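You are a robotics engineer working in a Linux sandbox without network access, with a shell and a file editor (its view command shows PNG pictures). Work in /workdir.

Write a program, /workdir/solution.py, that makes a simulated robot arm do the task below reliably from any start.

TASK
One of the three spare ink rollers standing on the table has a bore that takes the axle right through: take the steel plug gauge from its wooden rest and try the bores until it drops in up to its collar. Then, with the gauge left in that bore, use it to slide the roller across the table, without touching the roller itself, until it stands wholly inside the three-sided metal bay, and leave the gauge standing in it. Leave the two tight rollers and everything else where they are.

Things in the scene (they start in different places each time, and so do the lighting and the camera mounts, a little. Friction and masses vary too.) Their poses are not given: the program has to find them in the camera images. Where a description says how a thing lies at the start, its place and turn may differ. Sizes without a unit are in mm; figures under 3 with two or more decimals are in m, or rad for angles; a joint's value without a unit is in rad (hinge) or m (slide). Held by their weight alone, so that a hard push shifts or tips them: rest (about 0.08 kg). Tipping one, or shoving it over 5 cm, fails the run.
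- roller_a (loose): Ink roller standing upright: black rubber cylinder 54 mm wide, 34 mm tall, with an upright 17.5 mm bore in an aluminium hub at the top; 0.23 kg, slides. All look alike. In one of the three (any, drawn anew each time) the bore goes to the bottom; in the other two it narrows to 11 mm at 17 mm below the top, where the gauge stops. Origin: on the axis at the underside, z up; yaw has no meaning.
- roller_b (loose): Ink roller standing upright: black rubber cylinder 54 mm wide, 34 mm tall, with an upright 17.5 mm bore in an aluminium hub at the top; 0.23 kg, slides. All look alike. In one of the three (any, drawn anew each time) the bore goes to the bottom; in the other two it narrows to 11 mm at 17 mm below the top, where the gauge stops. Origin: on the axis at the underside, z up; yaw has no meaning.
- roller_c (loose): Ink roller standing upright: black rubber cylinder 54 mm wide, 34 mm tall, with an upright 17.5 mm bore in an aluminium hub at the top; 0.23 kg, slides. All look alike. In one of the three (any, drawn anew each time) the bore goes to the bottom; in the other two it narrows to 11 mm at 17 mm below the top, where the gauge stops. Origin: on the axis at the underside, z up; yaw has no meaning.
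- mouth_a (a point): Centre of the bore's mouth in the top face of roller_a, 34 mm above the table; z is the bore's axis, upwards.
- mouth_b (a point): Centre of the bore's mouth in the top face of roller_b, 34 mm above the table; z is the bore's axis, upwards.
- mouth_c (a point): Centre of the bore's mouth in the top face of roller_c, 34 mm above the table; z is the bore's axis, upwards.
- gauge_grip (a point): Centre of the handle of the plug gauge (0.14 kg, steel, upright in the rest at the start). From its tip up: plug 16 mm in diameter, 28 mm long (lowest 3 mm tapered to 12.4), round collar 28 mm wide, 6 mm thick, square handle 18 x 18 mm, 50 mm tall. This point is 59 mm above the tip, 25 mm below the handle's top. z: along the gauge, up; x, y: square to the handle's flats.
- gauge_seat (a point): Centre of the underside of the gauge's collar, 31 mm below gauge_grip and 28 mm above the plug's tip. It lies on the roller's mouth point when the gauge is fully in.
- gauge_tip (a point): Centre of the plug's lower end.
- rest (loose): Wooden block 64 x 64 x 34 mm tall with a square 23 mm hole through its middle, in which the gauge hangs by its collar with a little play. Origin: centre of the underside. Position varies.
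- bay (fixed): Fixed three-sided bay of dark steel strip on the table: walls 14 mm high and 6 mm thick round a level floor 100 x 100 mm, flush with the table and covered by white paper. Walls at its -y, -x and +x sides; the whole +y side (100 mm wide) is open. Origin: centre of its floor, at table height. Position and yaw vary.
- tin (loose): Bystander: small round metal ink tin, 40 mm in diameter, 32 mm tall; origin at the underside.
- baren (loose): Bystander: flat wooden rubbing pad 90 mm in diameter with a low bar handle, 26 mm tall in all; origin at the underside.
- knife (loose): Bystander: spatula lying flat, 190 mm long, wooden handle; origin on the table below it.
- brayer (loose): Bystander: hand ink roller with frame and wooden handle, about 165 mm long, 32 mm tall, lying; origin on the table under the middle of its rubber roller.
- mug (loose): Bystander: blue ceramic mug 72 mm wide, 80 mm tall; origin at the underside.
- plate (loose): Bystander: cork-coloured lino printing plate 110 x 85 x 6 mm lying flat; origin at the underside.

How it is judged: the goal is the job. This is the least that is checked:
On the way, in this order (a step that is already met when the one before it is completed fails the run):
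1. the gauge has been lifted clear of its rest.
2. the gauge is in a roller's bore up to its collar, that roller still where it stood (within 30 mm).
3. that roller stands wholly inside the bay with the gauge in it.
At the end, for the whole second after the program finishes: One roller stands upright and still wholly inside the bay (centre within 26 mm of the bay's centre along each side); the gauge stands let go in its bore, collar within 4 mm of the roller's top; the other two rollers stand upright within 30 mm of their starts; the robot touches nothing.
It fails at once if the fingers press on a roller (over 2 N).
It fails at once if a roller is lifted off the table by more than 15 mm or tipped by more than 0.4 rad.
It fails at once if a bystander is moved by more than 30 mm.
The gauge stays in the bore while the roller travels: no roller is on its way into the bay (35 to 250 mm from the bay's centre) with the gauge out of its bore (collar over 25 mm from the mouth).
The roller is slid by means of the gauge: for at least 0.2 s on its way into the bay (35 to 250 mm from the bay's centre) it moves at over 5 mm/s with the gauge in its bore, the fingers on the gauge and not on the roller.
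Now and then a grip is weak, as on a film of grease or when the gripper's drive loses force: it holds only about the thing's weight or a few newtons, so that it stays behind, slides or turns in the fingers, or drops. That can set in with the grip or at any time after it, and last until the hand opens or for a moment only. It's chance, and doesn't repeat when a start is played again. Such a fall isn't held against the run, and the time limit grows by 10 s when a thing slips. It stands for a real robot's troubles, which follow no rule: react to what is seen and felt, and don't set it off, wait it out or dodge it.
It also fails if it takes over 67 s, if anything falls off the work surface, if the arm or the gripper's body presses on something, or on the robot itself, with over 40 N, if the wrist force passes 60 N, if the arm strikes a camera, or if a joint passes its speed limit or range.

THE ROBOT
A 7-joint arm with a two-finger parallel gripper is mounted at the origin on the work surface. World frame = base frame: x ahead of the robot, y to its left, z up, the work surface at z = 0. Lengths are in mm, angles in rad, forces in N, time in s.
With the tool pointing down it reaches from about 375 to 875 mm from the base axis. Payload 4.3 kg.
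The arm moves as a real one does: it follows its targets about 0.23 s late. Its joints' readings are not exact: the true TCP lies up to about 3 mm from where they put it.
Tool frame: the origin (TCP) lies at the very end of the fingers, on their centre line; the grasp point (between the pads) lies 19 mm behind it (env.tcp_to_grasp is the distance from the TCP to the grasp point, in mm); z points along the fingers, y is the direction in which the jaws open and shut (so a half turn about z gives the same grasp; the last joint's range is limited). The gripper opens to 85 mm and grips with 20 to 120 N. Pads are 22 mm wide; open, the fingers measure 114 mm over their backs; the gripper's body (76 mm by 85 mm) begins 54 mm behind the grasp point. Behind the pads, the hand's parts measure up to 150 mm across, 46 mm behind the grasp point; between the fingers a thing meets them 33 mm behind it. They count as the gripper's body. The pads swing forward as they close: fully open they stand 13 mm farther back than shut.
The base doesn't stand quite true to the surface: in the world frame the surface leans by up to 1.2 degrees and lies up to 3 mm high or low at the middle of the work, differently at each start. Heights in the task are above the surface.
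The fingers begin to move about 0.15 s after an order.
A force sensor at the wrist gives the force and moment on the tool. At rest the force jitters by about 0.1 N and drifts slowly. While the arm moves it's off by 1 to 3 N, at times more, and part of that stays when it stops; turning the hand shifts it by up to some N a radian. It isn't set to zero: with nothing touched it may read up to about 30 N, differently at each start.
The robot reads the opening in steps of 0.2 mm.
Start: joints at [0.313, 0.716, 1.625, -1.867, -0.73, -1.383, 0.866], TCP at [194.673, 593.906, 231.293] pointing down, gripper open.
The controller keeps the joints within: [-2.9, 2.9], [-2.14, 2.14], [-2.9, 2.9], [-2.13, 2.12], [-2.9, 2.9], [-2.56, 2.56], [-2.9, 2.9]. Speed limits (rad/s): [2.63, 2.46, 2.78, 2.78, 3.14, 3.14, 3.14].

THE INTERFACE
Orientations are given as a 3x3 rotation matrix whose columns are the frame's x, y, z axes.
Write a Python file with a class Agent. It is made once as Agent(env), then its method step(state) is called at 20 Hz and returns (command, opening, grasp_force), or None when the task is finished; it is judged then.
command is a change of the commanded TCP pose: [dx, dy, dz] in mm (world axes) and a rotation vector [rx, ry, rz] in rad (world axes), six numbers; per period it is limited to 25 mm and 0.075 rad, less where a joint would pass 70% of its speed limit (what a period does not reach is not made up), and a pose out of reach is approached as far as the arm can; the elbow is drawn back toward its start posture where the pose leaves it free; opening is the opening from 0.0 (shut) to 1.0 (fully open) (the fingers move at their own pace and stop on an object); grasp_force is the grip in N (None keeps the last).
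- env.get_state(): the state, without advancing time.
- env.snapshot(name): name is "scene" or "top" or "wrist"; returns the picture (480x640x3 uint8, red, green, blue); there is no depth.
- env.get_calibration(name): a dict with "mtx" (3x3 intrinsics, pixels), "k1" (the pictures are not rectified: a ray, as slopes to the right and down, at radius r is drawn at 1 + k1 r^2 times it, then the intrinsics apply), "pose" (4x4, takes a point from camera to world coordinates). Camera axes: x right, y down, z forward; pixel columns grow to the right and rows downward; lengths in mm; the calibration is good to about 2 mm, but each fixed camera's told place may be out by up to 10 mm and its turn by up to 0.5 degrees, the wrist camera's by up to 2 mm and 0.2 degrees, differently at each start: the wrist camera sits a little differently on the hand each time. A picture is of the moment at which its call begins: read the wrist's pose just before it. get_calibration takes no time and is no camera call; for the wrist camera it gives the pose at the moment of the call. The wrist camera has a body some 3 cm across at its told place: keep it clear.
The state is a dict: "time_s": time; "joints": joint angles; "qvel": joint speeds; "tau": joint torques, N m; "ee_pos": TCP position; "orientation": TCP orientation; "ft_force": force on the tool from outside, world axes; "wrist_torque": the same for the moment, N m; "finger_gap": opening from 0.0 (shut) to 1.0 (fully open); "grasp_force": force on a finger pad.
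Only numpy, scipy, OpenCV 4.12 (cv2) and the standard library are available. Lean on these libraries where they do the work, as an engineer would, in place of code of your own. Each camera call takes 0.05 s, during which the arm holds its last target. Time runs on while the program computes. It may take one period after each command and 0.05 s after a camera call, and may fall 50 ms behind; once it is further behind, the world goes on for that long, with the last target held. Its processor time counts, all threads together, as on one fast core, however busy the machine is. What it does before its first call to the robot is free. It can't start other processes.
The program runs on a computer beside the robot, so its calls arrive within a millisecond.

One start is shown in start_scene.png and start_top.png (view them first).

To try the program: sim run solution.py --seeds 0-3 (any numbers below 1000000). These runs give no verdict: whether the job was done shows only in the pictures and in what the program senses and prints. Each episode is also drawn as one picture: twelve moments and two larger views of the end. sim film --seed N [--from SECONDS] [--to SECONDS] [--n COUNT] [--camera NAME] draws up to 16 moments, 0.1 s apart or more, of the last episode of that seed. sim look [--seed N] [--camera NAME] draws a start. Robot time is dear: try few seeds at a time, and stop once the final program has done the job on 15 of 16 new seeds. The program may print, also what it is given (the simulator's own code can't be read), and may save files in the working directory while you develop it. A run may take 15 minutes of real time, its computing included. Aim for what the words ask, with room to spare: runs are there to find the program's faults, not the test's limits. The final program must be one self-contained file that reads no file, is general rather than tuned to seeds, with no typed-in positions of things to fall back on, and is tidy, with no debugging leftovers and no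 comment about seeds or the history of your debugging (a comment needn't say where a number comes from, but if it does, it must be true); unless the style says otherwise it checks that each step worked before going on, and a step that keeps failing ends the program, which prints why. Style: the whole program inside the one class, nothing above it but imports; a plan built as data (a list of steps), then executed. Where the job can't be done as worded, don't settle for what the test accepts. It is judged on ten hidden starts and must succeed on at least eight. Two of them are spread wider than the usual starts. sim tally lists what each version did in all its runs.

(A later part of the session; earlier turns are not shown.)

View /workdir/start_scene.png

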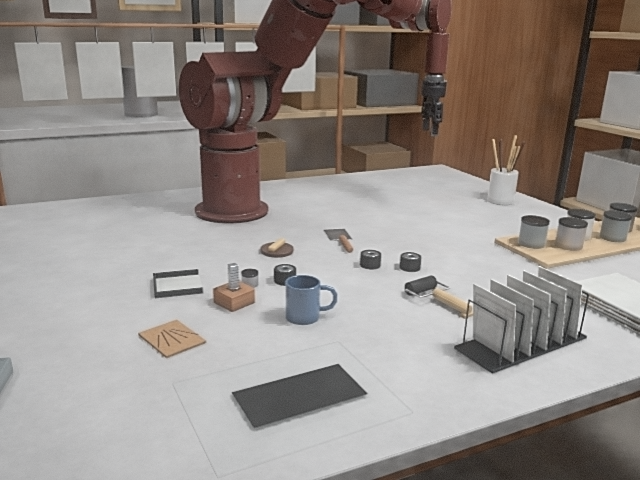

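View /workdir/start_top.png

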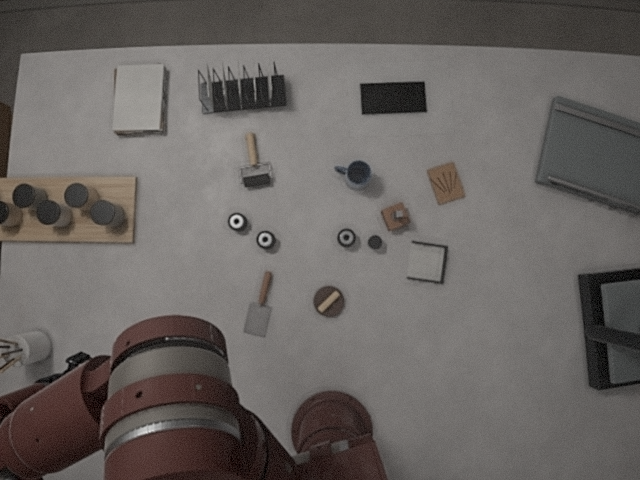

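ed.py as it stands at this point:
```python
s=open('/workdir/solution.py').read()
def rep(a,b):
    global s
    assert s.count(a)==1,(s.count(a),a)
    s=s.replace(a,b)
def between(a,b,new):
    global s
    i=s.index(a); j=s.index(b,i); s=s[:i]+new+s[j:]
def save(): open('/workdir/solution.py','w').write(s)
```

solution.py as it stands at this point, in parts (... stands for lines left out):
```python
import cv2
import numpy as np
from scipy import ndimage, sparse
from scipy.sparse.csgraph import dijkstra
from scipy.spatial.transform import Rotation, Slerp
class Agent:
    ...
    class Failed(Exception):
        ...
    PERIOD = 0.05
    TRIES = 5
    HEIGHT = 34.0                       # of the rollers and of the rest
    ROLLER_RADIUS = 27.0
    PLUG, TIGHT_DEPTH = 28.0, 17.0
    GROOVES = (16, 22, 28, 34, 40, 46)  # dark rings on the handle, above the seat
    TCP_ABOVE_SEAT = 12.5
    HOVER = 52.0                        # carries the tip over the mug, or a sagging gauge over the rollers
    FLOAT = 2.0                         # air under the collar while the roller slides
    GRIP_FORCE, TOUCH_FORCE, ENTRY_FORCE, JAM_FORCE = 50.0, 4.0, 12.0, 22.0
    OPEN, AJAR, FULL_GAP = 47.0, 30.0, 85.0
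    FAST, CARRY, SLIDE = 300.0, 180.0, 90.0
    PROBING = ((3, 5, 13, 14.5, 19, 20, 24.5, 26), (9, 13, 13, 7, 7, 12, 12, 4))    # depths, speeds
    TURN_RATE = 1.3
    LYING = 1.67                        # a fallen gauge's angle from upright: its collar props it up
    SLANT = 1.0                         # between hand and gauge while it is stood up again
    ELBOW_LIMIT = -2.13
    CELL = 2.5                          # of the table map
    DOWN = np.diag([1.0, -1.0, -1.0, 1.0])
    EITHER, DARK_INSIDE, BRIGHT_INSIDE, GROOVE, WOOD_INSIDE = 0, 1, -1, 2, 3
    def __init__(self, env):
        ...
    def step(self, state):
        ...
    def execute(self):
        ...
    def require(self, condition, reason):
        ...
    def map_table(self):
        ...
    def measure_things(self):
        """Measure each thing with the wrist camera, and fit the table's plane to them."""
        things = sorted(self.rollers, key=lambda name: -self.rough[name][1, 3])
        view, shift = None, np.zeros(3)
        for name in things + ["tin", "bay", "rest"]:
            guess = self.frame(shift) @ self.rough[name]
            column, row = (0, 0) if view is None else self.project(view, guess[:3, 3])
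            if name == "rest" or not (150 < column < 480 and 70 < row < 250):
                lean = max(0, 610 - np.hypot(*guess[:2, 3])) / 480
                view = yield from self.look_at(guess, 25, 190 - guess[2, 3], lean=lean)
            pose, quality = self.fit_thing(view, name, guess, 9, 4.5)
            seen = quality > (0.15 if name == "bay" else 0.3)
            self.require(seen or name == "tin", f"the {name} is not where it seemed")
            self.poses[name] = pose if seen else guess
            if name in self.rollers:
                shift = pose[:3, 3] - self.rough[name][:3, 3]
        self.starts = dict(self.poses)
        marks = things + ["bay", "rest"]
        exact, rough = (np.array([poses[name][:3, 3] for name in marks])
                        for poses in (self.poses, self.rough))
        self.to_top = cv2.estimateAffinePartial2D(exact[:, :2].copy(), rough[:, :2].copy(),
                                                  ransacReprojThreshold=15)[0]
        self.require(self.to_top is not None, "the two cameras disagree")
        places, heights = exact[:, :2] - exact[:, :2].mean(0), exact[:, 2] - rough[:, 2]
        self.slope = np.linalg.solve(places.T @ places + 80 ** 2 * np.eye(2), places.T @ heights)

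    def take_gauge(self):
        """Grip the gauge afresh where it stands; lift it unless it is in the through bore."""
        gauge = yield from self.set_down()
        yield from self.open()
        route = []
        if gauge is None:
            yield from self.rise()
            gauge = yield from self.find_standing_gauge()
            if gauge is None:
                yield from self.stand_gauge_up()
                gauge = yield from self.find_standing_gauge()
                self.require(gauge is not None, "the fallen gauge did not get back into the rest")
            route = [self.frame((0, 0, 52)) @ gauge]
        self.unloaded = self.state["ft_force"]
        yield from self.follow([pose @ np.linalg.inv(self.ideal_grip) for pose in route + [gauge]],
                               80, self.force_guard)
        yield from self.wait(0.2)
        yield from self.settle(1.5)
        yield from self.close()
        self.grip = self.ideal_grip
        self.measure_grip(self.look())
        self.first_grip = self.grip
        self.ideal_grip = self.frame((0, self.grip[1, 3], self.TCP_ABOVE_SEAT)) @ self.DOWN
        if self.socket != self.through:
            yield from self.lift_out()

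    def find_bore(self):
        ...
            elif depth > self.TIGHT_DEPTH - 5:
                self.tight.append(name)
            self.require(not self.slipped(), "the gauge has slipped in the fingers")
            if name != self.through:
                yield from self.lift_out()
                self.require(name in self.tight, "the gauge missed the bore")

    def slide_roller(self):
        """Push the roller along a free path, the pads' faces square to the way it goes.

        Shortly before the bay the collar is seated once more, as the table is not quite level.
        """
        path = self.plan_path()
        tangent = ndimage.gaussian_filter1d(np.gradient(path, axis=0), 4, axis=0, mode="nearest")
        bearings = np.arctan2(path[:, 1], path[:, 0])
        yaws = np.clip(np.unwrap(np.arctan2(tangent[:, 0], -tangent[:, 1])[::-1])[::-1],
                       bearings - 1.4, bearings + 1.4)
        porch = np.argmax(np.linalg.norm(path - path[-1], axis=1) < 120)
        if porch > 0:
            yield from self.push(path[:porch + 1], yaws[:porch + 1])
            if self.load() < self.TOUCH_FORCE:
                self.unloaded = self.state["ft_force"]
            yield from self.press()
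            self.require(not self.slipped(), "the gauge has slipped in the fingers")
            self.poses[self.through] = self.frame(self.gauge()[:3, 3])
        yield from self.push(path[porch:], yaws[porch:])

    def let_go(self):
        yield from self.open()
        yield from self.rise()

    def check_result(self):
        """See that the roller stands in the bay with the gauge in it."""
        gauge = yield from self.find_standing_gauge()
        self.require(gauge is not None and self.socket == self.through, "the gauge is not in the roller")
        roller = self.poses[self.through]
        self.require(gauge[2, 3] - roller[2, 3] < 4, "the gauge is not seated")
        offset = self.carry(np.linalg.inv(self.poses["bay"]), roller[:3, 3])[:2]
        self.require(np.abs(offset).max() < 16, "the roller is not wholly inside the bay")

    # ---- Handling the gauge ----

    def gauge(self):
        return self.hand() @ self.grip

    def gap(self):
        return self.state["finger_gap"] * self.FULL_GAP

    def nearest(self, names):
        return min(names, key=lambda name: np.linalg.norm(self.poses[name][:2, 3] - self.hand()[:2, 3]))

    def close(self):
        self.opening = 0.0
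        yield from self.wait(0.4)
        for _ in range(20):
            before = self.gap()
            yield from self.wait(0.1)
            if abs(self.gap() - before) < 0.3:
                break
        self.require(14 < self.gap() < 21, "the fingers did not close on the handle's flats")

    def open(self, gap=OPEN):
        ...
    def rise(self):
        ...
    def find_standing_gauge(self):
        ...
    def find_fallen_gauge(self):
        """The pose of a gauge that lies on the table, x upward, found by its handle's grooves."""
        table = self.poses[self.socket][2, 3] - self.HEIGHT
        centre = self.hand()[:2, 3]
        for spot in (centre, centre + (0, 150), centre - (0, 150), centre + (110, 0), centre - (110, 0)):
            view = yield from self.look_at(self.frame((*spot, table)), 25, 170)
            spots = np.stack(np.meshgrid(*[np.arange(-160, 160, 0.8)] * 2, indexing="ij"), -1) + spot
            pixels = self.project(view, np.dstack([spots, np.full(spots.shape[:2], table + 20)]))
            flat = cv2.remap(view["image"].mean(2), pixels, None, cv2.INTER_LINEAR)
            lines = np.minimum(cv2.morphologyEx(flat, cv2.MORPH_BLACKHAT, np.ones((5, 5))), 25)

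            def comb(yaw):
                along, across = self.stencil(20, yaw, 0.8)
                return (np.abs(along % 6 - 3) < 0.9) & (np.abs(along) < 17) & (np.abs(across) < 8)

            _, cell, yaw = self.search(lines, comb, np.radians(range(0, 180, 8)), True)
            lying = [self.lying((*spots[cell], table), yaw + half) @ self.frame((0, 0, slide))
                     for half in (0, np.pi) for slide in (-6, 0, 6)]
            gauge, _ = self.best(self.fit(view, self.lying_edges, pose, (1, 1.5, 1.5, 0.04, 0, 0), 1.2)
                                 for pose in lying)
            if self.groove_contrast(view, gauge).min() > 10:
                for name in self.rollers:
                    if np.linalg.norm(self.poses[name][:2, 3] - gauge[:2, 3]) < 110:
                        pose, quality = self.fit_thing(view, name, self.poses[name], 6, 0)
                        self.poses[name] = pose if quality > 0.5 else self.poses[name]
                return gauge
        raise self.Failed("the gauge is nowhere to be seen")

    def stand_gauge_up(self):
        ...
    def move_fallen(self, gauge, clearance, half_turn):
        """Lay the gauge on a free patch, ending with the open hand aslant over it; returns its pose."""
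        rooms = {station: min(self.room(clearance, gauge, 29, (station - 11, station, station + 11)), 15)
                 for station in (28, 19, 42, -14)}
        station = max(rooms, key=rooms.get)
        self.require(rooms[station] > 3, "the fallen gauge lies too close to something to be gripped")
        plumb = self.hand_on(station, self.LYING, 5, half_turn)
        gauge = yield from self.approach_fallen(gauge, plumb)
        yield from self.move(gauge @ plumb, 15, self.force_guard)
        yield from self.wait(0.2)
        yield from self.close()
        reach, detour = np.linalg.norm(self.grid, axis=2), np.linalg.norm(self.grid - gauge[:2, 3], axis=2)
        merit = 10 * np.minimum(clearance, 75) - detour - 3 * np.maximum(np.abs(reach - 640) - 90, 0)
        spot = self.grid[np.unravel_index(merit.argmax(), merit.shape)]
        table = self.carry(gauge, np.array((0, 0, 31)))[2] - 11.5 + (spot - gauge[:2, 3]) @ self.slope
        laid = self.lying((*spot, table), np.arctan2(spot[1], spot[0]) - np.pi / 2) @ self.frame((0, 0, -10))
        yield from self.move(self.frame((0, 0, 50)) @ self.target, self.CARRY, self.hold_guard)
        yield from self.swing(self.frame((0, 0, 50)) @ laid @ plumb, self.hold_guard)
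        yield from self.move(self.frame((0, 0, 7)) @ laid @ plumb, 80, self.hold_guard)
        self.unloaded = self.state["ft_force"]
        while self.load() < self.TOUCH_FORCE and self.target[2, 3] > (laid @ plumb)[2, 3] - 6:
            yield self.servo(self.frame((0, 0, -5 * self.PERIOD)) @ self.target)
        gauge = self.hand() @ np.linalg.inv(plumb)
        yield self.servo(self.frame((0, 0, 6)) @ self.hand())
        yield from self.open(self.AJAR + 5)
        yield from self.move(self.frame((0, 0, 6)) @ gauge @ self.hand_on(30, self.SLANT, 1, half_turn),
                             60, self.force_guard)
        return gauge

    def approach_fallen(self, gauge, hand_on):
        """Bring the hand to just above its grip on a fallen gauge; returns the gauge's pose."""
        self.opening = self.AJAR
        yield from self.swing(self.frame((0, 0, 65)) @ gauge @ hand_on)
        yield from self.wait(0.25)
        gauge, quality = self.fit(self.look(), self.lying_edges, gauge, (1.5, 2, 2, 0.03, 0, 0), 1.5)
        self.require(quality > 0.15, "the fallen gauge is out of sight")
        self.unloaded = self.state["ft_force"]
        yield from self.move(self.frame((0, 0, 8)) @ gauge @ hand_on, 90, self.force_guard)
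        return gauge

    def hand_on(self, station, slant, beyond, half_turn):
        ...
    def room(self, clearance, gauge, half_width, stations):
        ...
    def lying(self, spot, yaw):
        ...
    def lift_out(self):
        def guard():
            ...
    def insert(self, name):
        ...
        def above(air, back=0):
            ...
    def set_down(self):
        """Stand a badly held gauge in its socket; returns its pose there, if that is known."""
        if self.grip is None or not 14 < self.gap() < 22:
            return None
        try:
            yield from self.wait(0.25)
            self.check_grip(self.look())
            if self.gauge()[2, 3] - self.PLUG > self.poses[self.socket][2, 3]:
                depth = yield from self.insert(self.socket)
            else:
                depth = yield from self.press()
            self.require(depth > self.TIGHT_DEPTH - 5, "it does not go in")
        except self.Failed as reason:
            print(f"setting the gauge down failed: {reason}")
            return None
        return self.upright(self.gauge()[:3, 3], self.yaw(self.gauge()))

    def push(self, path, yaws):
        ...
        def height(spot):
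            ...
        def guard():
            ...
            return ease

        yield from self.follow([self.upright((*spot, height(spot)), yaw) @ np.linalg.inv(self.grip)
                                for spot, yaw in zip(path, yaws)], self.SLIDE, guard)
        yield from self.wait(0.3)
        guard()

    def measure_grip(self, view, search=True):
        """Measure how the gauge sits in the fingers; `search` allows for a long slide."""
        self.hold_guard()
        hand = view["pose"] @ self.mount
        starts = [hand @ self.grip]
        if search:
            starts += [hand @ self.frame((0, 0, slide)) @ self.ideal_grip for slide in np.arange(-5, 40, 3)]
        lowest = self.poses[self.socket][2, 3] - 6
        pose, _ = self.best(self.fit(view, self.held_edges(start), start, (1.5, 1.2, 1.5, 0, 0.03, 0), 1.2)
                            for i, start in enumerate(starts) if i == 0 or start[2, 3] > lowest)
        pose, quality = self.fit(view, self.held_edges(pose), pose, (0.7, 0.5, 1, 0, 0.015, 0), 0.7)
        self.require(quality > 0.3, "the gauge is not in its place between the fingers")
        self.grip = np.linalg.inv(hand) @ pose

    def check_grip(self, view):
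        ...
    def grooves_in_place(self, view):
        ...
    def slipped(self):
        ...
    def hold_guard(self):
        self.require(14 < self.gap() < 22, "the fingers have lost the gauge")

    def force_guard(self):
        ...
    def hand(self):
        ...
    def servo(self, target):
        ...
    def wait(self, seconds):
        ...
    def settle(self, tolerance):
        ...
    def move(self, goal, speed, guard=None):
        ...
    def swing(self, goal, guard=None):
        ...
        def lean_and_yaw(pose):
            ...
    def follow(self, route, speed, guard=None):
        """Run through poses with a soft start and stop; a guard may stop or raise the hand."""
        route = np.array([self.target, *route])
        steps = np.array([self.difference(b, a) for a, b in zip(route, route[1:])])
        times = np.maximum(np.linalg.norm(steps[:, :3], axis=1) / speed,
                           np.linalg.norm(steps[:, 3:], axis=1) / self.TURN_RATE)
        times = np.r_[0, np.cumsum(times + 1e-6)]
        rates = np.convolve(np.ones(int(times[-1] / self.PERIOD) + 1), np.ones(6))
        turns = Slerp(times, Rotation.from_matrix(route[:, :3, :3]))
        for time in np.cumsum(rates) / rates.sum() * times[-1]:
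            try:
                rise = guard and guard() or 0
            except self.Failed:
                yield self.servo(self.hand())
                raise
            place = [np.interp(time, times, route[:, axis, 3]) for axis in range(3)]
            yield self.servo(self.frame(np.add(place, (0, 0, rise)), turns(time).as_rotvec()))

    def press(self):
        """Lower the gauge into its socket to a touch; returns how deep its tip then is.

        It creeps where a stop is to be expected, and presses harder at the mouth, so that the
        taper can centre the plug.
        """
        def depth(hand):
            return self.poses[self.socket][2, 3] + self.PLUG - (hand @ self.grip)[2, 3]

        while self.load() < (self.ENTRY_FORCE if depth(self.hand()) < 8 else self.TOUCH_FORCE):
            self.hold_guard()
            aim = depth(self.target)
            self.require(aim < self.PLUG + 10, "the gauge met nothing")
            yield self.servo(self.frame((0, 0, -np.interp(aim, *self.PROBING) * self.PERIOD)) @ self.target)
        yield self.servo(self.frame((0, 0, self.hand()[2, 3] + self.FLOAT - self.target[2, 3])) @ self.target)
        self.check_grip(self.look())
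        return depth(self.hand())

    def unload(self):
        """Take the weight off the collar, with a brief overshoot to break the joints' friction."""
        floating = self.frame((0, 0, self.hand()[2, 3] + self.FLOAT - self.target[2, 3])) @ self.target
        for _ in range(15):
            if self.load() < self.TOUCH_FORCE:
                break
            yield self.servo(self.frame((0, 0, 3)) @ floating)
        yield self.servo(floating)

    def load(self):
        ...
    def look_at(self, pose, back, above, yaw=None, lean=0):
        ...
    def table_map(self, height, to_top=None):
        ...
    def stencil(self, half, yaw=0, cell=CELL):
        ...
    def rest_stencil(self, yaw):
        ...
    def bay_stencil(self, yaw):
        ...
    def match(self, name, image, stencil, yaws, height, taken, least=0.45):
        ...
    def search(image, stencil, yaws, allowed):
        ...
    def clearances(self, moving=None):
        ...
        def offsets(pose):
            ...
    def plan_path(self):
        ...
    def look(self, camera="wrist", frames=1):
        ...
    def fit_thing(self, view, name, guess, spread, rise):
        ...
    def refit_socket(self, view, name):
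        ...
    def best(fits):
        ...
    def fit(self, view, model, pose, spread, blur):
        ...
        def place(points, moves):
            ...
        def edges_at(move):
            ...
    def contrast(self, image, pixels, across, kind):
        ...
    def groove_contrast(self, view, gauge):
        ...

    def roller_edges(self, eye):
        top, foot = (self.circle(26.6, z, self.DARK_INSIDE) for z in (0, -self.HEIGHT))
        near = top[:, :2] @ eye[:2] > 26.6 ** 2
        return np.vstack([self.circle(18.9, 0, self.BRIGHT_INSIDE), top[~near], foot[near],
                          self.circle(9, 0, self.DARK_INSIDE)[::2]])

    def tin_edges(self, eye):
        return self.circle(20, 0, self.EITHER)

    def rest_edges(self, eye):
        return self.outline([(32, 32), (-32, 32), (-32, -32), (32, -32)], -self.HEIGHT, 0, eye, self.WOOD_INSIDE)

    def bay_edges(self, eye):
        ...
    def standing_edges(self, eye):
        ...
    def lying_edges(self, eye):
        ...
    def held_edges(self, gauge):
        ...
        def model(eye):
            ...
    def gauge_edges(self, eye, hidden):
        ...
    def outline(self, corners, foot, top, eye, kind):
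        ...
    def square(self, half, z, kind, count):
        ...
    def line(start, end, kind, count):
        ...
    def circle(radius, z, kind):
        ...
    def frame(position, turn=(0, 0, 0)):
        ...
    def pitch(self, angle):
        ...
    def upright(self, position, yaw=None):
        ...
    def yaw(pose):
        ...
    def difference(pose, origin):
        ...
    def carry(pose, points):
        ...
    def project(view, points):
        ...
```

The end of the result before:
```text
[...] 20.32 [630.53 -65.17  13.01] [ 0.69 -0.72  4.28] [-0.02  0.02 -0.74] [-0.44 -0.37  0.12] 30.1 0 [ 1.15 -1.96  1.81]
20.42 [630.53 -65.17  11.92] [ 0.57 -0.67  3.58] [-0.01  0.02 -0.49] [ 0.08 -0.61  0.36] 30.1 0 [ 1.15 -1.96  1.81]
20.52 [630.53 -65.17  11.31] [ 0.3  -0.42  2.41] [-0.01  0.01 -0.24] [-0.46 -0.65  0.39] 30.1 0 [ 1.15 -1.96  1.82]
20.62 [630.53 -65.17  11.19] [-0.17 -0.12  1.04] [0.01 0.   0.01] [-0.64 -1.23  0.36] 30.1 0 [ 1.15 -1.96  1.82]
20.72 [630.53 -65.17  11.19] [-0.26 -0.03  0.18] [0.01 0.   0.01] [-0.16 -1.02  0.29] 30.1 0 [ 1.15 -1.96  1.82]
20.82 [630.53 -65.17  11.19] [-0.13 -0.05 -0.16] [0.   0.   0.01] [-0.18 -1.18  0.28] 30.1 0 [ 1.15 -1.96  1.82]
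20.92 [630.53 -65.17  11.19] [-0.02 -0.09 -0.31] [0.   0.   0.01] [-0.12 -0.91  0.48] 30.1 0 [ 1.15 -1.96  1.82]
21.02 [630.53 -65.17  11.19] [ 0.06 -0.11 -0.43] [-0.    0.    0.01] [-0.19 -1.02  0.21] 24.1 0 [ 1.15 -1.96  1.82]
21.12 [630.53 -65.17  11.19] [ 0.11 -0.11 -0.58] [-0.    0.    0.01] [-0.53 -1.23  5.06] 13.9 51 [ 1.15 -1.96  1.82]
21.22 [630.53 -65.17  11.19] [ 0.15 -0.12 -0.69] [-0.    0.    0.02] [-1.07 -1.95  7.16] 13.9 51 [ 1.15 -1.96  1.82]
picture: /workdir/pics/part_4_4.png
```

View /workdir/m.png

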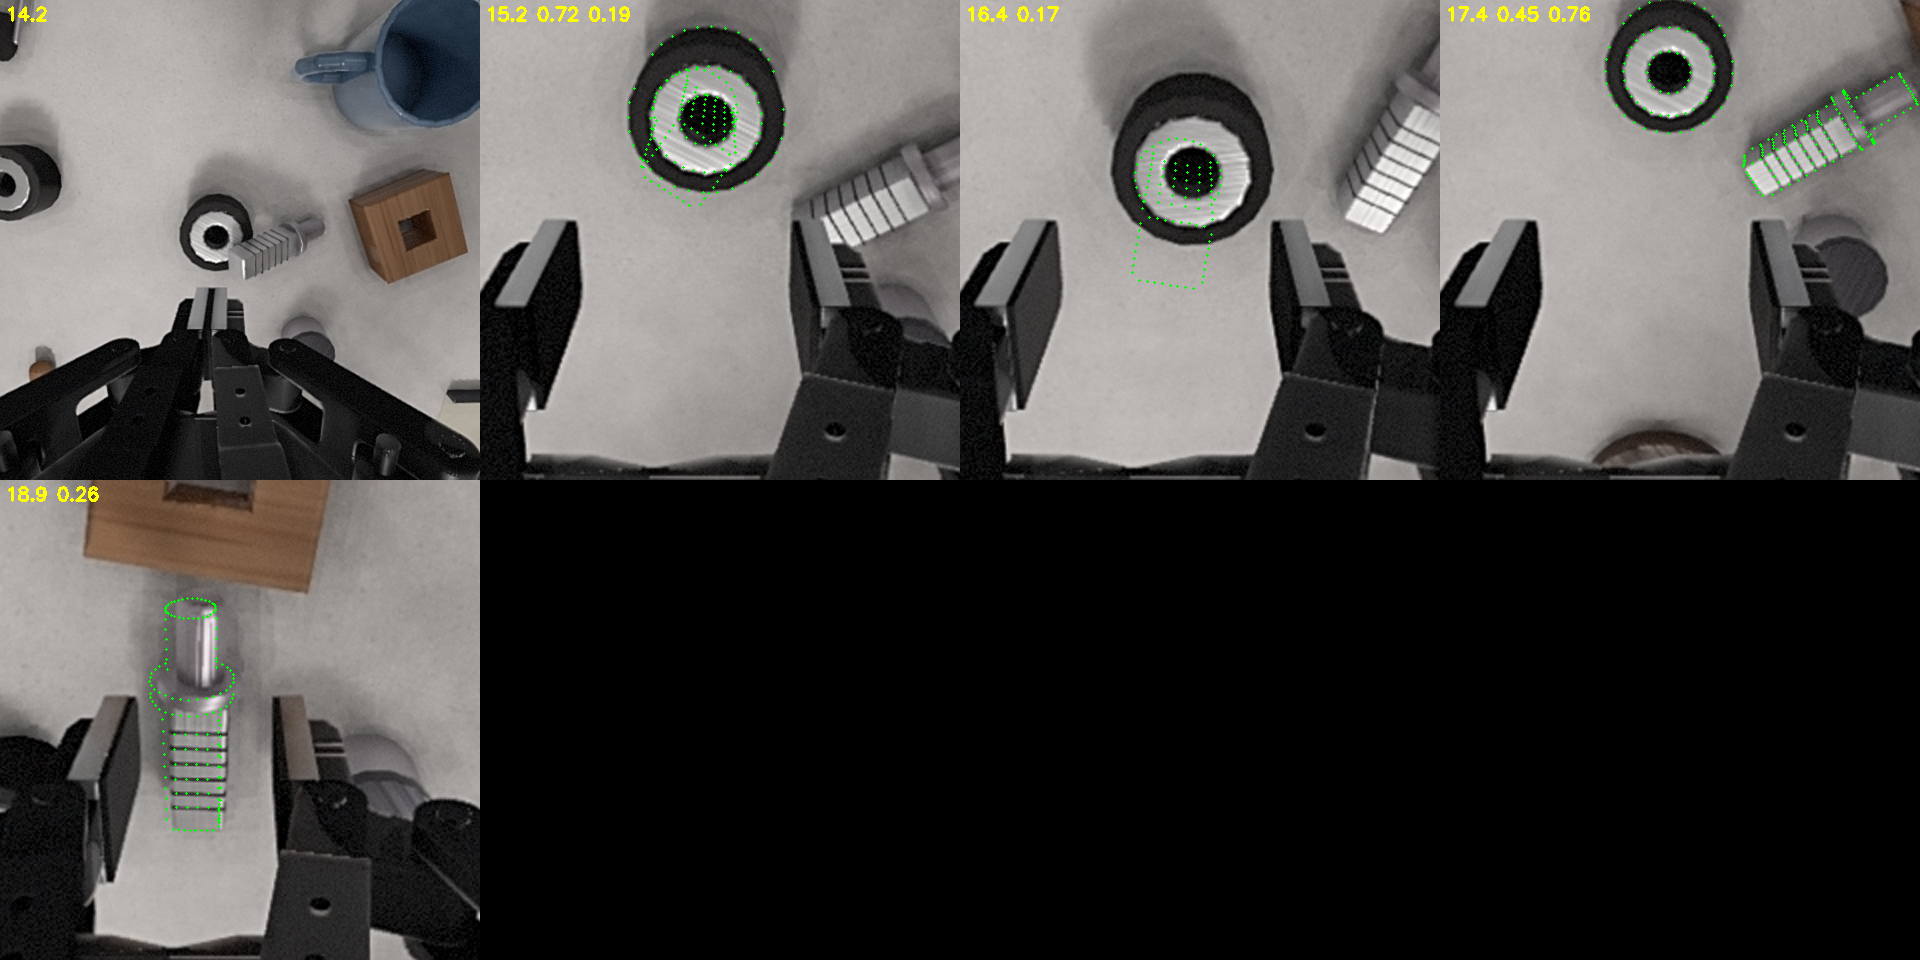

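```bash
cd /workdir; python3 - <<'E'
from ed import *
rep("    FLOAT = 2.0                         # air under the collar while the roller slides\n",
"    FLOAT = 6.5                         # air under the collar: a pushed roller rocks and could wedge\n    EASE = 3.0                          # how far the hand backs off from a touch\n")
rep("300.0, 180.0, 90.0","300.0, 180.0, 80.0")
between("        porch = np.argmax(","    def let_go(",'''        porch = np.argmax(np.linalg.norm(path - path[-1], axis=1) < 120)
        if porch > 0:
            yield from self.push([(path[:1], yaws[:1], self.FLOAT, self.SLIDE),
                                  (path[1:porch + 1], yaws[1:porch + 1], self.FLOAT, self.SLIDE)])
            if self.load() < self.TOUCH_FORCE:
                self.unloaded = self.state["ft_force"]
            yield from self.press()
            self.require(not self.slipped(), "the gauge has slipped in the fingers")
        path, yaws = path[porch:], yaws[porch:]
        yield from self.push([(path[:3], yaws[:3], self.EASE, 12), (path[3:], yaws[3:], self.FLOAT, self.SLIDE),
                              (path[-1:], yaws[-1:], self.EASE, 15)])

''')
rep("Shortly before the bay the collar is seated once more, as the table is not quite level.","As the table is not quite level, the collar is seated once more shortly before the bay,\n        and the roller sets off again gently with the plug still deep in its bore.")
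between("    def push(","    def measure_grip(",'''    def push(self, legs):
        """Slide the roller along legs of (spots, yaws, air under the collar, speed).

        The collar is seated at the start. The hand rises further whenever the collar presses.
        """
        seat = self.gauge()[:3, 3]
        looked, ease = self.state["time_s"], 0.0

        def mouth(spot):
            return np.array([*spot, seat[2] + (spot - seat[:2]) @ self.slope])

        def guard():
            nonlocal looked, ease
            self.poses[self.through] = self.frame(mouth(self.gauge()[:2, 3]))
            self.hold_guard()
            self.force_guard()
            if self.state["time_s"] > looked + 0.5:
                looked = self.state["time_s"]
                self.check_grip(self.look())
                self.require(not self.slipped(), "the gauge has slipped in the fingers")
            if self.load() > 1.5 * self.TOUCH_FORCE:
                ease = min(ease + 1, 6)
            return ease

        yield from self.unload()
        for spots, yaws, air, speed in legs:
            ease = 0.0
            yield from self.follow([self.upright(mouth(spot) + (0, 0, air), yaw) @ np.linalg.inv(self.grip)
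                                    for spot, yaw in zip(spots, yaws)] or [self.target], speed, guard)
        yield from self.wait(0.3)
        guard()

''')
rep("self.hand()[2, 3] + self.FLOAT - self.target[2, 3])) @ self.target)\n        self.check_grip","self.hand()[2, 3] + self.EASE - self.target[2, 3])) @ self.target)\n        self.check_grip")
rep("floating = self.frame((0, 0, self.hand()[2, 3] + self.FLOAT -","floating = self.frame((0, 0, self.hand()[2, 3] + self.EASE -")
rep("self.frame((0, 0, 3)) @ floating)","self.frame((0, 0, 2)) @ floating)")
rep("                yield self.servo(self.hand())\n","                yield self.servo(self.frame((0, 0, self.EASE)) @ self.hand())\n")
rep('''14 < self.gap() < 21, "the fingers did not close on the handle's flats"''','''self.holding(), "the fingers did not close on the gauge"''')
rep("not 14 < self.gap() < 22:","not self.holding():")
rep('''self.require(14 < self.gap() < 22, "the fingers have lost the gauge")''','''self.require(self.holding(), "the fingers have lost the gauge")''')
rep("    def nearest(","    def holding(self):\n        return 12 < self.gap() < 21\n\n    def nearest(")
save()
s=open('/workdir/hook.py').read()
s=s.replace("    def press(","""    def push(s,legs):
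        n=len(s.log)
        try: yield from super().push(legs)
        finally:
            F=np.array([x[0]['ft_force']-s.unloaded for x in s.log[n+10:]])
            if len(F): print(f"    [{s.state['time_s']:.1f}] push: lateral max %.1f median %.1f, up max %.1f min %.1f"%(np.hypot(*F[:,:2].T).max(),np.median(np.hypot(*F[:,:2].T)),F[:,2].max(),F[:,2].min()))
    def press(""")
open('/workdir/hook.py','w').write(s)
E
cat solution.py hook.py > dev.py; sim run dev.py --seeds 4,6,7,10 | grep -v "^        roller\|tin \[\|bay \[\|rest \["
```

```text
seed 4: stopped at 34.30 s: the force at the wrist passed 60 N (34.3 s, 0.12 s of it while the program computed)
  peaks (forces smoothed over 0.04 s; joint_speed as a share of its limit): {'wrist_N': 64.13, 'joint_speed': 0.36}
  printed:
    [0.0] map the table
    [0.0] measure the things
    [7.4] take the gauge
        [8.9] grooves [28. 28. 25. 30. 47. 38.] [ 667.11 -195.9    31.47]
        [10.7] grip [ 1.08 -1.61 11.79] -0.004 [0.52 0.52 0.52 0.53 0.54 0.53] 17.4
    [12.2] find the through bore
        [14.1] grip [ 0.62 -1.68 12.47] -0.0 [0.57 0.58] 17.4
        press 17.3 before stop [0.97 0.57 0.59] xy err [0.17 0.16] end load 10.0
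    18.1 s: the gauge goes 17.3 mm into roller 2
        [20.7] grip [ 0.8  -1.64 11.97] 0.002 [0.55 0.54] 17.4
        press 27.8 before stop [0.65 0.83 0.54] xy err [0.24 0.07] end load 17.6
    26.1 s: the gauge goes 27.8 mm into roller 1
    [26.1] slide the roller
        [33.2] push: lateral max 26.1 median 1.8, up max 35.4 min -2.2
    log 660_-195
    33.2 s: 'slide the roller' failed: the hand has run into something
    [33.2] take the gauge
seed 6: ran (50.09 s, 0.24 s of it while the program computed)
  peaks (forces smoothed over 0.04 s; joint_speed as a share of its limit): {'wrist_N': 56.52, 'joint_speed': 0.36}
  printed:
    [0.0] map the table
    [0.0] measure the things
    [7.6] take the gauge
        [9.4] grooves [41. 44. 33. 47. 60. 56.] [ 658.35 -117.51   34.2 ]
        [11.3] grip [-0.58 -1.02 14.08] 0.006 [0.53 0.45 0.52 0.53 0.55 0.56] 17.2
    [12.8] find the through bore
        [14.2] grip [-0.37 -1.01 13.64] 0.009 [0.59 0.59] 17.2
        press 16.7 before stop [1.72 1.74 1.88] xy err [0.47 0.67] end load 13.4
    18.1 s: the gauge goes 16.7 mm into roller 1
        [20.8] grip [-0.41 -1.   13.64] 0.01 [0.55 0.55] 17.2
        press 17.2 before stop [0.75 0.79 1.01] xy err [1.01 0.17] end load 12.5
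    24.8 s: the gauge goes 17.2 mm into roller 3
        [27.3] grip [-0.54 -1.   13.61] 0.013 [0.56 0.56] 17.2
        press 26.3 before stop [0.78 0.59 0.89] xy err [0.11 0.11] end load 14.6
    32.4 s: the gauge goes 26.3 mm into roller 2
    [32.4] slide the roller
        [40.7] push: lateral max 3.9 median 1.7, up max 3.0 min -2.0
        press 25.3 before stop [1.37 2.53 2.32] xy err [0.81 1.26] end load 58.8
        [45.6] push: lateral max 3.0 median 1.2, up max 2.8 min -0.6
    [45.6] let go
    [46.6] check the result
        [48.7] grooves [30. 40. 35. 44. 48. 47.] [ 438.19 -249.5    33.77]
    48.7 s: done, roller 2 stands in the bay
    weak 0 []
    bay offset [ 1.64  2.44 38.88] moved [0.1, 543.3, 1.3]
    log 658_-120
seed 7: ran (54.13 s, 0.12 s of it while the program computed)
  peaks (forces smoothed over 0.04 s; joint_speed as a share of its limit): {'wrist_N': 19.95, 'joint_speed': 0.37}
  printed:
    [0.0] map the table
    [0.0] measure the things
    [7.6] take the gauge
        [9.2] grooves [29. 26. 24. 29. 50. 37.] [ 575.88 -176.72   30.31]
        [11.1] grip [-0.56 -2.4  15.52] -0.036 [0.52 0.49 0.51 0.52 0.52 0.52] 17.4
    [12.6] find the through bore
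        [14.6] grip [-0.46 -2.4  14.56] -0.025 [0.54 0.54] 17.4
        press 18.4 before stop [0.81 1.   1.11] xy err [0.3  0.42] end load 12.5
    18.8 s: the gauge goes 18.4 mm into roller 1
        [21.4] grip [-0.43 -2.44 14.48] -0.024 [0.52 0.52] 17.4
        press 18.7 before stop [0.65 0.54 0.61] xy err [0.26 0.07] end load 13.6
    25.6 s: the gauge goes 18.7 mm into roller 3
        [28.0] grip [ 0.14 -2.35 13.06] -0.02 [0.55 0.56] 17.4
        press 27.4 before stop [0.52 0.86 0.76] xy err [0.16 0.07] end load 13.0
    33.3 s: the gauge goes 27.4 mm into roller 2
    [33.3] slide the roller
        [43.4] push: lateral max 4.7 median 1.7, up max 3.0 min -1.7
        press 30.9 before stop [2.74 1.88 1.83] xy err [1.08 1.23] end load 12.0
        [49.5] push: lateral max 3.8 median 1.1, up max 2.4 min -1.3
    [49.5] let go
    [50.5] check the result
        [52.8] grooves [28. 36. 26. 32. 48. 42.] [ 449.22 -341.45   25.51]
    52.8 s: done, roller 2 stands in the bay
    weak 0 []
    bay offset [ 2.26 -0.71 31.72] moved [0.3, 654.6, 1.1]
    log 578_-180
seed 10: ran (43.98 s, 0.38 s of it while the program computed)
  peaks (forces smoothed over 0.04 s; joint_speed as a share of its limit): {'wrist_N': 19.07, 'joint_speed': 0.43}
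  printed:
    [0.0] map the table
    [0.0] measure the things
    [5.9] take the gauge
        [7.6] grooves [38. 38. 27. 39. 52. 45.] [ 647.14 -188.52   28.94]
        [9.4] grip [ 0.19 -2.95 12.02] 0.009 [0.5  0.49 0.5  0.5  0.5  0.5 ] 17.2
    [10.9] find the through bore
        [12.5] grip [ 0.23 -2.94 11.94] 0.008 [0.59 0.59] 17.2
        [16.7] grooves [0. 0. 0. 0. 3. 5.] [585.39   0.23  39.39]
        [16.7] grip [ 1.5  -2.82  8.36] -0.016 [0.58 0.58 0.58 0.57 0.46 0.43 0.41 0.38 0.58] 17.7
        press 15.7 before stop [0.64 0.56 2.8 ] xy err [0.78 0.3 ] end load 12.5
    16.7 s: the gauge goes 15.7 mm into roller 1
    log 648_-190
    16.7 s: 'find the through bore' failed: the gauge has slipped in the fingers
    [16.7] take the gauge
        press 15.3 before stop  xy err [0.66 0.03] end load 2.5
        [18.6] grip [ 0.21 -2.87 13.01] -0.037 [0.58 0.55 0.58 0.58 0.55 0.55 0.44 0.18 0.41 0.4  0.58] 17.2
    [20.0] find the through bore
        [21.4] grip [-0.28 -2.94 13.39] -0.031 [0.6 0.6] 17.2
        press 27.0 before stop [1.25 0.79 0.93] xy err [0.32 0.12] end load 18.0
    26.6 s: the gauge goes 27.0 mm into roller 2
    [26.6] slide the roller
        [33.4] push: lateral max 3.5 median 1.4, up max 1.9 min -2.3
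        press 29.3 before stop [2.16 1.35 1.1 ] xy err [0.87 1.28] end load 20.1
        [39.9] push: lateral max 4.5 median 2.4, up max 1.4 min -1.9
    [39.9] let go
    [41.0] check the result
        [42.6] grooves [34. 43. 32. 46. 60. 47.] [ 461.43 -234.24   30.86]
    42.6 s: done, roller 2 stands in the bay
    weak 31 [15.43 17.07]
    bay offset [ 1.08 -0.47 32.08] moved [3.8, 408.1, 0.0]
    log 648_-190
seed 4 drawn, picture: /workdir/pics/film_23_4.png
seed 6 drawn, picture: /workdir/pics/film_23_6.png
seed 7 drawn, picture: /workdir/pics/film_23_7.png
seed 10 drawn, picture: /workdir/pics/film_23_10.png
4 run
```

```bash
cd /workdir; cat > t7.py <<'E'
import pickle,numpy as np,cv2,time,sys,glob
from solution import Agent
np.set_printoptions(precision=1,suppress=True,linewidth=190)
for r,t0,t1,g in (('660_-195',26,33.3,(.8,-1.64,12)),('658_-120',32.3,45.7,(-.5,-1,13.6)),('578_-180',33.2,49.6,(.14,-2.35,13)),('648_-190',26.5,40,(-.28,-2.9,13.4))):
  log,views,fits=pickle.load(open(f'd/run_{r}.pk','rb'))
  class Env:
    def get_state(s): return log[0][0]
    def get_calibration(s,n): return views[1]
  a=Agent(Env()); mt=None; R=[]; TT=0
  for v in views:
    if not t0<v['t']<t1: continue
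    v['image']=v['image'].astype(np.float32)
    st=min(log,key=lambda l:abs(l[0]['time_s']-v['t']))[0]
    if mt is None:
        T=np.eye(4);T[:3,:3]=st['orientation'];T[:3,3]=st['ee_pos']; mt=np.linalg.inv(v['pose'])@T
    G=v['pose']@mt@a.frame(g)@a.DOWN
    def model(eye):
        e=a.roller_edges(eye); return e[(e[:,0]>np.where(np.hypot(e[:,0],e[:,1])>20,-6,8))&(np.hypot(e[:,0],e[:,1])>15)]
    t=time.time();p,q=a.fit(v,model,G@a.frame((0,0,-4)),(1,1,3,0,0,0),1.2);TT=time.time()-t
    R.append([v['t'],G[2,3],p[2,3],G[2,3]-p[2,3],q*100,*(np.linalg.inv(G)@p)[:2,3]])
  print(r,TT);print(np.array(R).T)
E
python3 t7.py
```

```text
660_-195 0.03414463996887207
[[26.1 26.7 27.2 27.8 28.3 28.9 29.4 30.  30.5 31.1 31.6 32.2 32.7]
 [31.1 33.3 35.1 37.2 37.2 36.7 36.9 35.2 34.2 33.7 33.2 33.7 33.8]
 [30.3 31.  31.4 31.3 32.5 32.6 32.7 32.4 32.5 32.7 32.9 33.4 33.9]
 [ 0.8  2.2  3.7  5.8  4.8  4.1  4.3  2.8  1.7  1.   0.3  0.3 -0.1]
 [51.1 54.9 62.5 62.8 62.3 59.9 62.4 58.3 58.2 58.1 58.7 59.4 55.9]
 [-0.3  0.1  0.6  0.2  0.1  0.  -0.  -0.3 -0.3 -0.2 -0.1 -0.2 -0.3]
 [ 0.1 -0.4  0.4  0.6  0.8  0.9  0.9  1.1  1.1  1.   1.   1.   1. ]]
658_-120 0.02807140350341797
[[32.4 32.9 33.5 34.  34.6 35.1 35.7 36.2 36.8 37.3 37.9 38.4 39.  39.5 40.1 40.7 41.3 41.9 42.4 43.  43.5 44.1 44.6 45.2]
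 [35.3 37.4 39.2 41.  42.2 41.7 41.3 40.4 41.  40.7 40.2 39.6 39.5 39.1 37.7 38.6 35.2 37.8 38.4 38.7 41.8 41.3 42.2 39.4]
 [33.9 34.3 34.9 35.3 35.5 35.5 35.8 35.2 35.  35.2 35.5 35.8 35.6 35.5 35.5 35.4 35.6 35.6 35.1 34.9 35.9 36.2 36.1 35.8]
 [ 1.4  3.1  4.3  5.6  6.7  6.2  5.5  5.2  6.1  5.6  4.7  3.8  3.9  3.6  2.2  3.2 -0.4  2.2  3.3  3.7  5.9  5.1  6.1  3.5]
 [44.6 49.3 52.4 54.9 60.3 57.  58.8 53.7 49.5 46.2 50.6 49.8 52.5 46.7 53.7 50.3 43.7 45.6 48.9 49.3 52.9 44.6 51.5 49.1]
 [-0.4 -0.3 -0.  -0.2  0.3 -0.2 -0.2 -0.5 -0.2 -0.1 -0.4 -0.3 -0.1 -0.2 -0.4 -0.4 -1.  -0.5 -0.3 -0.2 -0.2 -0.5 -0.3 -0.2]
 [-0.  -0.4  0.8  0.8  1.   1.   1.   0.9  1.   1.   0.9  0.9  0.9  0.9  1.   1.   0.9  1.   0.9  0.9  1.   1.   1.   0.9]]
578_-180 0.016979694366455078
[[33.3 33.9 34.4 35.  35.5 36.1 36.6 37.2 37.7 38.3 38.8 39.4 39.9 40.5 41.  41.6 42.1 42.7 43.4 45.4 45.9 46.5 47.  47.6 48.1 48.7 49.5]
 [38.1 40.  41.9 43.4 44.7 44.8 44.1 43.3 42.4 41.9 41.5 40.2 40.3 40.4 39.8 39.7 37.2 38.  36.6 27.7 30.5 31.3 31.1 34.6 33.3 32.6 29.4]
 [37.9 37.8 37.8 37.6 37.7 37.5 36.7 35.9 35.7 34.7 34.3 33.3 32.9 31.8 31.  30.7 29.8 29.6 28.4 27.1 27.6 27.7 27.2 27.7 26.9 26.4 25.5]
 [ 0.2  2.2  4.1  5.8  6.9  7.3  7.4  7.4  6.8  7.2  7.2  6.9  7.4  8.5  8.7  9.   7.3  8.4  8.2  0.6  2.9  3.6  3.9  6.9  6.4  6.3  3.9]
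 [66.2 64.6 67.7 69.9 65.5 69.4 69.2 68.8 67.3 69.3 67.3 65.8 71.7 66.1 67.7 65.  68.4 68.3 71.4 62.7 66.9 67.5 70.9 65.4 68.2 68.1 69.5]
 [ 0.2  0.8  0.9  0.7  1.   0.6  0.5  0.5  0.5  0.7  0.7  0.4  0.3  0.5  0.6  0.6  0.3  0.8  1.  -0.7  0.   0.2  0.3  0.6  0.6  0.5  1.1]
 [ 0.1 -0.6  0.4  0.8  0.7  1.   0.9  0.8  0.9  0.8  0.8  0.8  0.8  0.9  0.8  0.8  0.9  1.   0.7  0.1 -0.4  0.9  0.9  0.9  0.9  0.9 -0.3]]
648_-190 0.017365217208862305
[[26.6 27.2 27.7 28.3 28.8 29.4 29.9 30.5 31.  31.6 32.1 32.7 33.4 35.  35.5 36.1 36.6 37.2 37.7 38.3 38.8 39.4 39.9]
 [33.4 36.2 41.3 38.6 39.6 38.7 35.6 38.5 37.7 39.5 39.  38.8 40.2 31.7 34.3 35.6 35.2 39.1 39.4 40.1 38.3 38.2 35.4]
 [32.6 33.6 34.4 33.5 32.9 31.9 31.5 31.4 32.5 32.4 32.9 32.6 31.7 31.5 31.1 31.5 32.2 32.4 33.1 32.9 32.8 32.3 31.9]
 [ 0.9  2.6  6.9  5.1  6.7  6.8  4.2  7.1  5.2  7.1  6.   6.2  8.5  0.1  3.2  4.1  3.   6.7  6.3  7.2  5.6  5.8  3.6]
 [59.6 60.4 65.4 57.1 60.  63.2 65.5 62.8 62.  66.4 65.7 61.5 62.6 65.1 63.6 63.8 63.8 65.6 62.5 67.8 64.  66.1 67. ]
 [ 0.3  0.2 -0.1  0.4  0.5  0.  -0.   0.2  0.6  0.5  0.7  0.6  1.5  0.3  0.9  1.   0.7  0.9  0.8  0.7  0.3  0.2  0.1]
 [-0.  -0.5  0.5  1.1  1.3  1.1  1.   0.9  0.9  0.9  1.1  0.9  0.4  0.8  0.6  0.8  0.9  1.   1.   1.   1.   1.1  0.8]]
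```

```bash
cd /workdir; python3 - <<'E'
from ed import *
rep("FLOAT = 6.5                         # air under the collar: a pushed roller rocks and could wedge","FLOAT = 4.5                         # air under the collar, so that it does not brake the roller")
rep("((3, 5, 13, 14.5, 19, 20, 24.5, 26), (9, 13, 13, 7, 7, 12, 12, 4))    # depths, speeds","((3, 5, 12, 13.5, 19.5, 20.5, 23, 24.5),      # depths in the bore\n               (9, 12, 12, 7, 7, 9, 9, 4))                  # and the speeds there")
between("    def slide_roller(","    def let_go(",'''    def slide_roller(self):
        """Push the roller along a free path, the pads' faces square to the way it goes.

        The table is not quite level, so the hand follows the roller's height as the wrist camera
        sees it, and rises further if the collar presses all the same.
        """
        def guard():
            nonlocal looked, ease
            self.hold_guard()
            self.force_guard()
            if self.state["time_s"] > looked + 0.4:
                looked, ease = self.state["time_s"], ease / 2
                self.track_roller(self.look())
            if self.load() > 1.5 * self.TOUCH_FORCE:
                ease = min(ease + 1, 6)
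            return self.poses[self.through][2, 3] - level + self.grip[2, 3] - grip[2, 3] + ease

        path = self.plan_path()
        tangent = ndimage.gaussian_filter1d(np.gradient(path, axis=0), 4, axis=0, mode="nearest")
        bearings = np.arctan2(path[:, 1], path[:, 0])
        yaws = np.clip(np.unwrap(np.arctan2(tangent[:, 0], -tangent[:, 1])[::-1])[::-1],
                       bearings - 1.4, bearings + 1.4)
        yield from self.unload()
        looked, ease, grip, level = 0.0, 0.0, self.grip, self.poses[self.through][2, 3]
        route = [self.upright((*spot, level + self.FLOAT), yaw) @ np.linalg.inv(grip)
                 for spot, yaw in zip(path, yaws)]
        yield from self.follow(route, self.SLIDE, guard)
        yield from self.move(self.frame((0, 0, -2)) @ self.target, 10, self.force_guard)
        self.track_roller(self.look())

''')
between("    def push(","    def measure_grip(",'''    def track_roller(self, view):
        """Check the grip while sliding, and measure where the roller is under the gauge."""
        gauge, before = view["pose"] @ self.mount @ self.grip, self.poses[self.through][2, 3]
        self.poses[self.through] = guess = self.upright((*gauge[:2, 3], before), self.yaw(gauge))
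        self.check_grip(view)
        self.require(not self.slipped(), "the gauge has slipped in the fingers")
        roller, quality = self.fit(view, self.pushed_edges, guess, (1, 1, 2, 0, 0, 0), 1.2)
        self.require(quality > 0.25, "the roller is not under the gauge")
        self.poses[self.through] = self.frame(roller[:3, 3])

''')
rep('''    def tin_edges(''','''    def pushed_edges(self, eye):
        """The part of a roller that the hand and the gauge in its bore leave in sight."""
        edges = self.roller_edges(eye)
        radius = np.hypot(edges[:, 0], edges[:, 1])
        return edges[(radius > 15) & (edges[:, 0] > np.where(radius > 20, -6, 8))]

    def tin_edges(''')
between("        exact, rough = (","    def take_gauge",'''        exact, rough = (np.array([poses[name][:2, 3] for name in marks]) for poses in (self.poses, self.rough))
        self.to_top = cv2.estimateAffinePartial2D(exact, rough, ransacReprojThreshold=15)[0]
        self.require(self.to_top is not None, "the two cameras disagree")

''')
rep("wrist camera, and fit the table's plane to them.","wrist camera, and tie the top camera's map to them.")
rep(" - 11.5 + (spot - gauge[:2, 3]) @ self.slope"," - 11.5")
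rep("self.frame((0, 0, 7)) @ laid @ plumb, 80","self.frame((0, 0, 8)) @ laid @ plumb, 80")
rep("pose, (1, 1.5, 1.5, 0.04, 0, 0), 1.2)","pose, (2, 1.5, 1.5, 0.04, 0, 0), 1.2)")
rep("self.lying_edges, gauge, (1.5, 2, 2, 0.03, 0, 0), 1.5)","self.lying_edges, gauge, (1.5, 3, 2, 0.03, 0, 0), 2)")
save()
s=open('/workdir/hook.py').read()
s=s.replace("def push(s,legs)","def slide_roller(s)").replace("super().push(legs)","super().slide_roller()").replace("        n=len(s.log)\n        try: yield","        n=len(s.log); s.gaps=[]\n        try: yield").replace("F[:,2].max(),F[:,2].min()))","F[:,2].max(),F[:,2].min()),'gaps',np.array(s.gaps).round(1)[::2])")
s=s.replace("    def press(","""    def track_roller(s,v):
        super().track_roller(v); s.gaps.append((v['pose']@s.mount@s.grip)[2,3]-s.poses[s.through][2,3])
    def press(""")
open('/workdir/hook.py','w').write(s)
E
cat > run.sh <<'E'
cat solution.py hook.py $2 > dev.py; sim run dev.py --seeds $1 | grep -v "^        roller\|tin \[\|bay \[\|rest \[\|\] map the\|\] measure the\|the gauge goes\|drawn"
E
bash run.sh 4,8,9,11
```

```text
seed 4: ran (40.38 s, 0.33 s of it while the program computed)
  peaks (forces smoothed over 0.04 s; joint_speed as a share of its limit): {'wrist_N': 23.46, 'joint_speed': 0.36}
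  printed:
    [7.5] take the gauge
        [9.0] grooves [29. 36. 28. 38. 50. 43.] [ 667.2  -195.97   31.65]
        [10.9] grip [ 0.59 -1.61 12.07] 0.0 [0.55 0.54 0.54 0.54 0.55 0.54] 17.4
    [12.4] find the through bore
        [14.3] grip [ 0.34 -1.68 12.73] -0.0 [0.56 0.56] 17.4
        press 17.8 before stop [0.9  0.64 0.5 ] xy err [0.98 0.23] end load 13.4
        [21.1] grip [ 0.51 -1.66 12.1 ] 0.004 [0.54 0.54] 17.4
        press 27.8 before stop [0.57 0.7  0.8 ] xy err [0.3  0.07] end load 16.9
    [27.0] slide the roller
        [36.3] push: lateral max 5.8 median 2.1, up max 3.5 min -2.4 gaps [-0.   3.9  3.7  4.8  4.4  4.   4.4  4.2  3.5  3.9  3.3]
    [36.3] let go
    [37.3] check the result
        [39.0] grooves [23. 27. 27. 45. 44. 41.] [ 477.66 -266.54   33.77]
    39.0 s: done, roller 1 stands in the bay
    weak 0 []
    bay offset [ 0.29  1.74 43.95] moved [477.5, 0.3, 0.0]
    log 660_-195
seed 8: ran (46.18 s, 0.28 s of it while the program computed)
  peaks (forces smoothed over 0.04 s; joint_speed as a share of its limit): {'wrist_N': 22.78, 'joint_speed': 0.31}
  printed:
    [6.6] take the gauge
        [8.2] grooves [36. 42. 42. 53. 76. 52.] [ 598.97 -150.07   31.77]
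        [10.1] grip [ 0.63 -2.36 12.72] -0.003 [0.53 0.52 0.53 0.53 0.55 0.53] 17.4
    [11.6] find the through bore
        [13.2] grip [ 0.59 -2.32 12.44] 0.001 [0.61 0.61] 17.4
        press 16.0 before stop [0.54 0.62 0.64] xy err [0.81 0.56] end load 18.2
        [19.8] grip [ 0.59 -2.3  12.08] 0.006 [0.62 0.62] 17.4
        press 16.4 before stop [0.8  2.01 1.38] xy err [0.72 1.69] end load 14.6
        [26.4] grip [ 0.45 -2.37 12.69] 0.002 [0.6 0.6] 17.4
        press 27.7 before stop [0.83 0.65 0.49] xy err [0.16 0.08] end load 20.0
    [32.3] slide the roller
        [42.1] push: lateral max 4.0 median 2.2, up max 1.9 min -2.0 gaps [0.8 3.4 5.1 4.5 4.6 6.  2.9 4.2 4.5 4.4 4.7]
    [42.1] let go
    [43.1] check the result
        [44.8] grooves [55. 41. 49. 57. 68. 63.] [ 458.13 -287.22   31.97]
    44.8 s: done, roller 2 stands in the bay
    weak 0 []
    bay offset [-0.15  0.26 31.13] moved [2.4, 564.3, 0.6]
    log 602_-155
seed 9: ran (47.94 s, 0.34 s of it while the program computed)
  peaks (forces smoothed over 0.04 s; joint_speed as a share of its limit): {'wrist_N': 15.64, 'joint_speed': 0.38}
  printed:
    [7.5] take the gauge
        [9.3] grooves [42. 35. 40. 51. 56. 61.] [ 674.88 -126.93   31.58]
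        [11.2] grip [-0.74 -0.81 13.92] -0.006 [0.5  0.42 0.5  0.51 0.53 0.51] 17.4
    [12.7] find the through bore
        [14.1] grip [-1.18 -0.8  13.61] 0.009 [0.6 0.6] 17.4
        press 17.1 before stop [0.34 0.58 0.6 ] xy err [0.19 0.81] end load 13.9
        [21.1] grip [-1.02 -0.84 13.58] 0.006 [0.55 0.56] 17.4
        press 17.2 before stop [0.7  0.79 0.95] xy err [1.9  0.27] end load 10.2
        [27.6] grip [-1.1  -0.82 13.49] 0.009 [0.56 0.56] 17.4
        press 27.2 before stop [1.05 0.63 0.71] xy err [0.17 0.09] end load 12.5
    [33.4] slide the roller
        [43.9] push: lateral max 4.7 median 2.1, up max 3.0 min -2.5 gaps [0.7 4.1 6.8 3.4 4.4 3.8 4.  4.2 4.6 6.3 4.  4.1]
    [43.9] let go
    [45.0] check the result
        [46.6] grooves [35. 38. 48. 50. 61. 57.] [ 442.2  -240.34   33.97]
    46.6 s: done, roller 3 stands in the bay
    weak 0 []
    bay offset [-0.03  1.43 30.04] moved [0.4, 1.3, 544.6]
    log 685_-122
seed 11: ran (32.55 s, 0.45 s of it while the program computed)
  peaks (forces smoothed over 0.04 s; joint_speed as a share of its limit): {'wrist_N': 20.21, 'joint_speed': 0.34}
  printed:
    [7.6] take the gauge
        [9.2] grooves [42. 57. 56. 72. 61. 82.] [ 672.15 -211.05   31.07]
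        [11.0] grip [ 0.06 -1.14 11.73] -0.009 [0.55 0.54 0.55 0.55 0.52 0.56] 17.2
    [12.6] find the through bore
        [14.8] grip [ 0.15 -1.08 11.66] -0.011 [0.57 0.57] 17.2
        press 27.1 before stop [1.18 0.63 0.81] xy err [0.87 0.2 ] end load 21.1
    [20.5] slide the roller
        [28.2] push: lateral max 3.8 median 1.7, up max 2.4 min -1.8 gaps [1.4 3.4 5.3 4.3 4.3 3.6 3.9 4.3 4.4]
    [28.2] let go
    [29.2] check the result
        [31.2] grooves [27. 36. 30. 40. 55. 42.] [ 493.79 -314.62   29.  ]
    31.2 s: done, roller 1 stands in the bay
    weak 0 []
    bay offset [ 1.53  0.03 43.88] moved [401.0, 0.0, 0.0]
    log 665_-210
4 run
```

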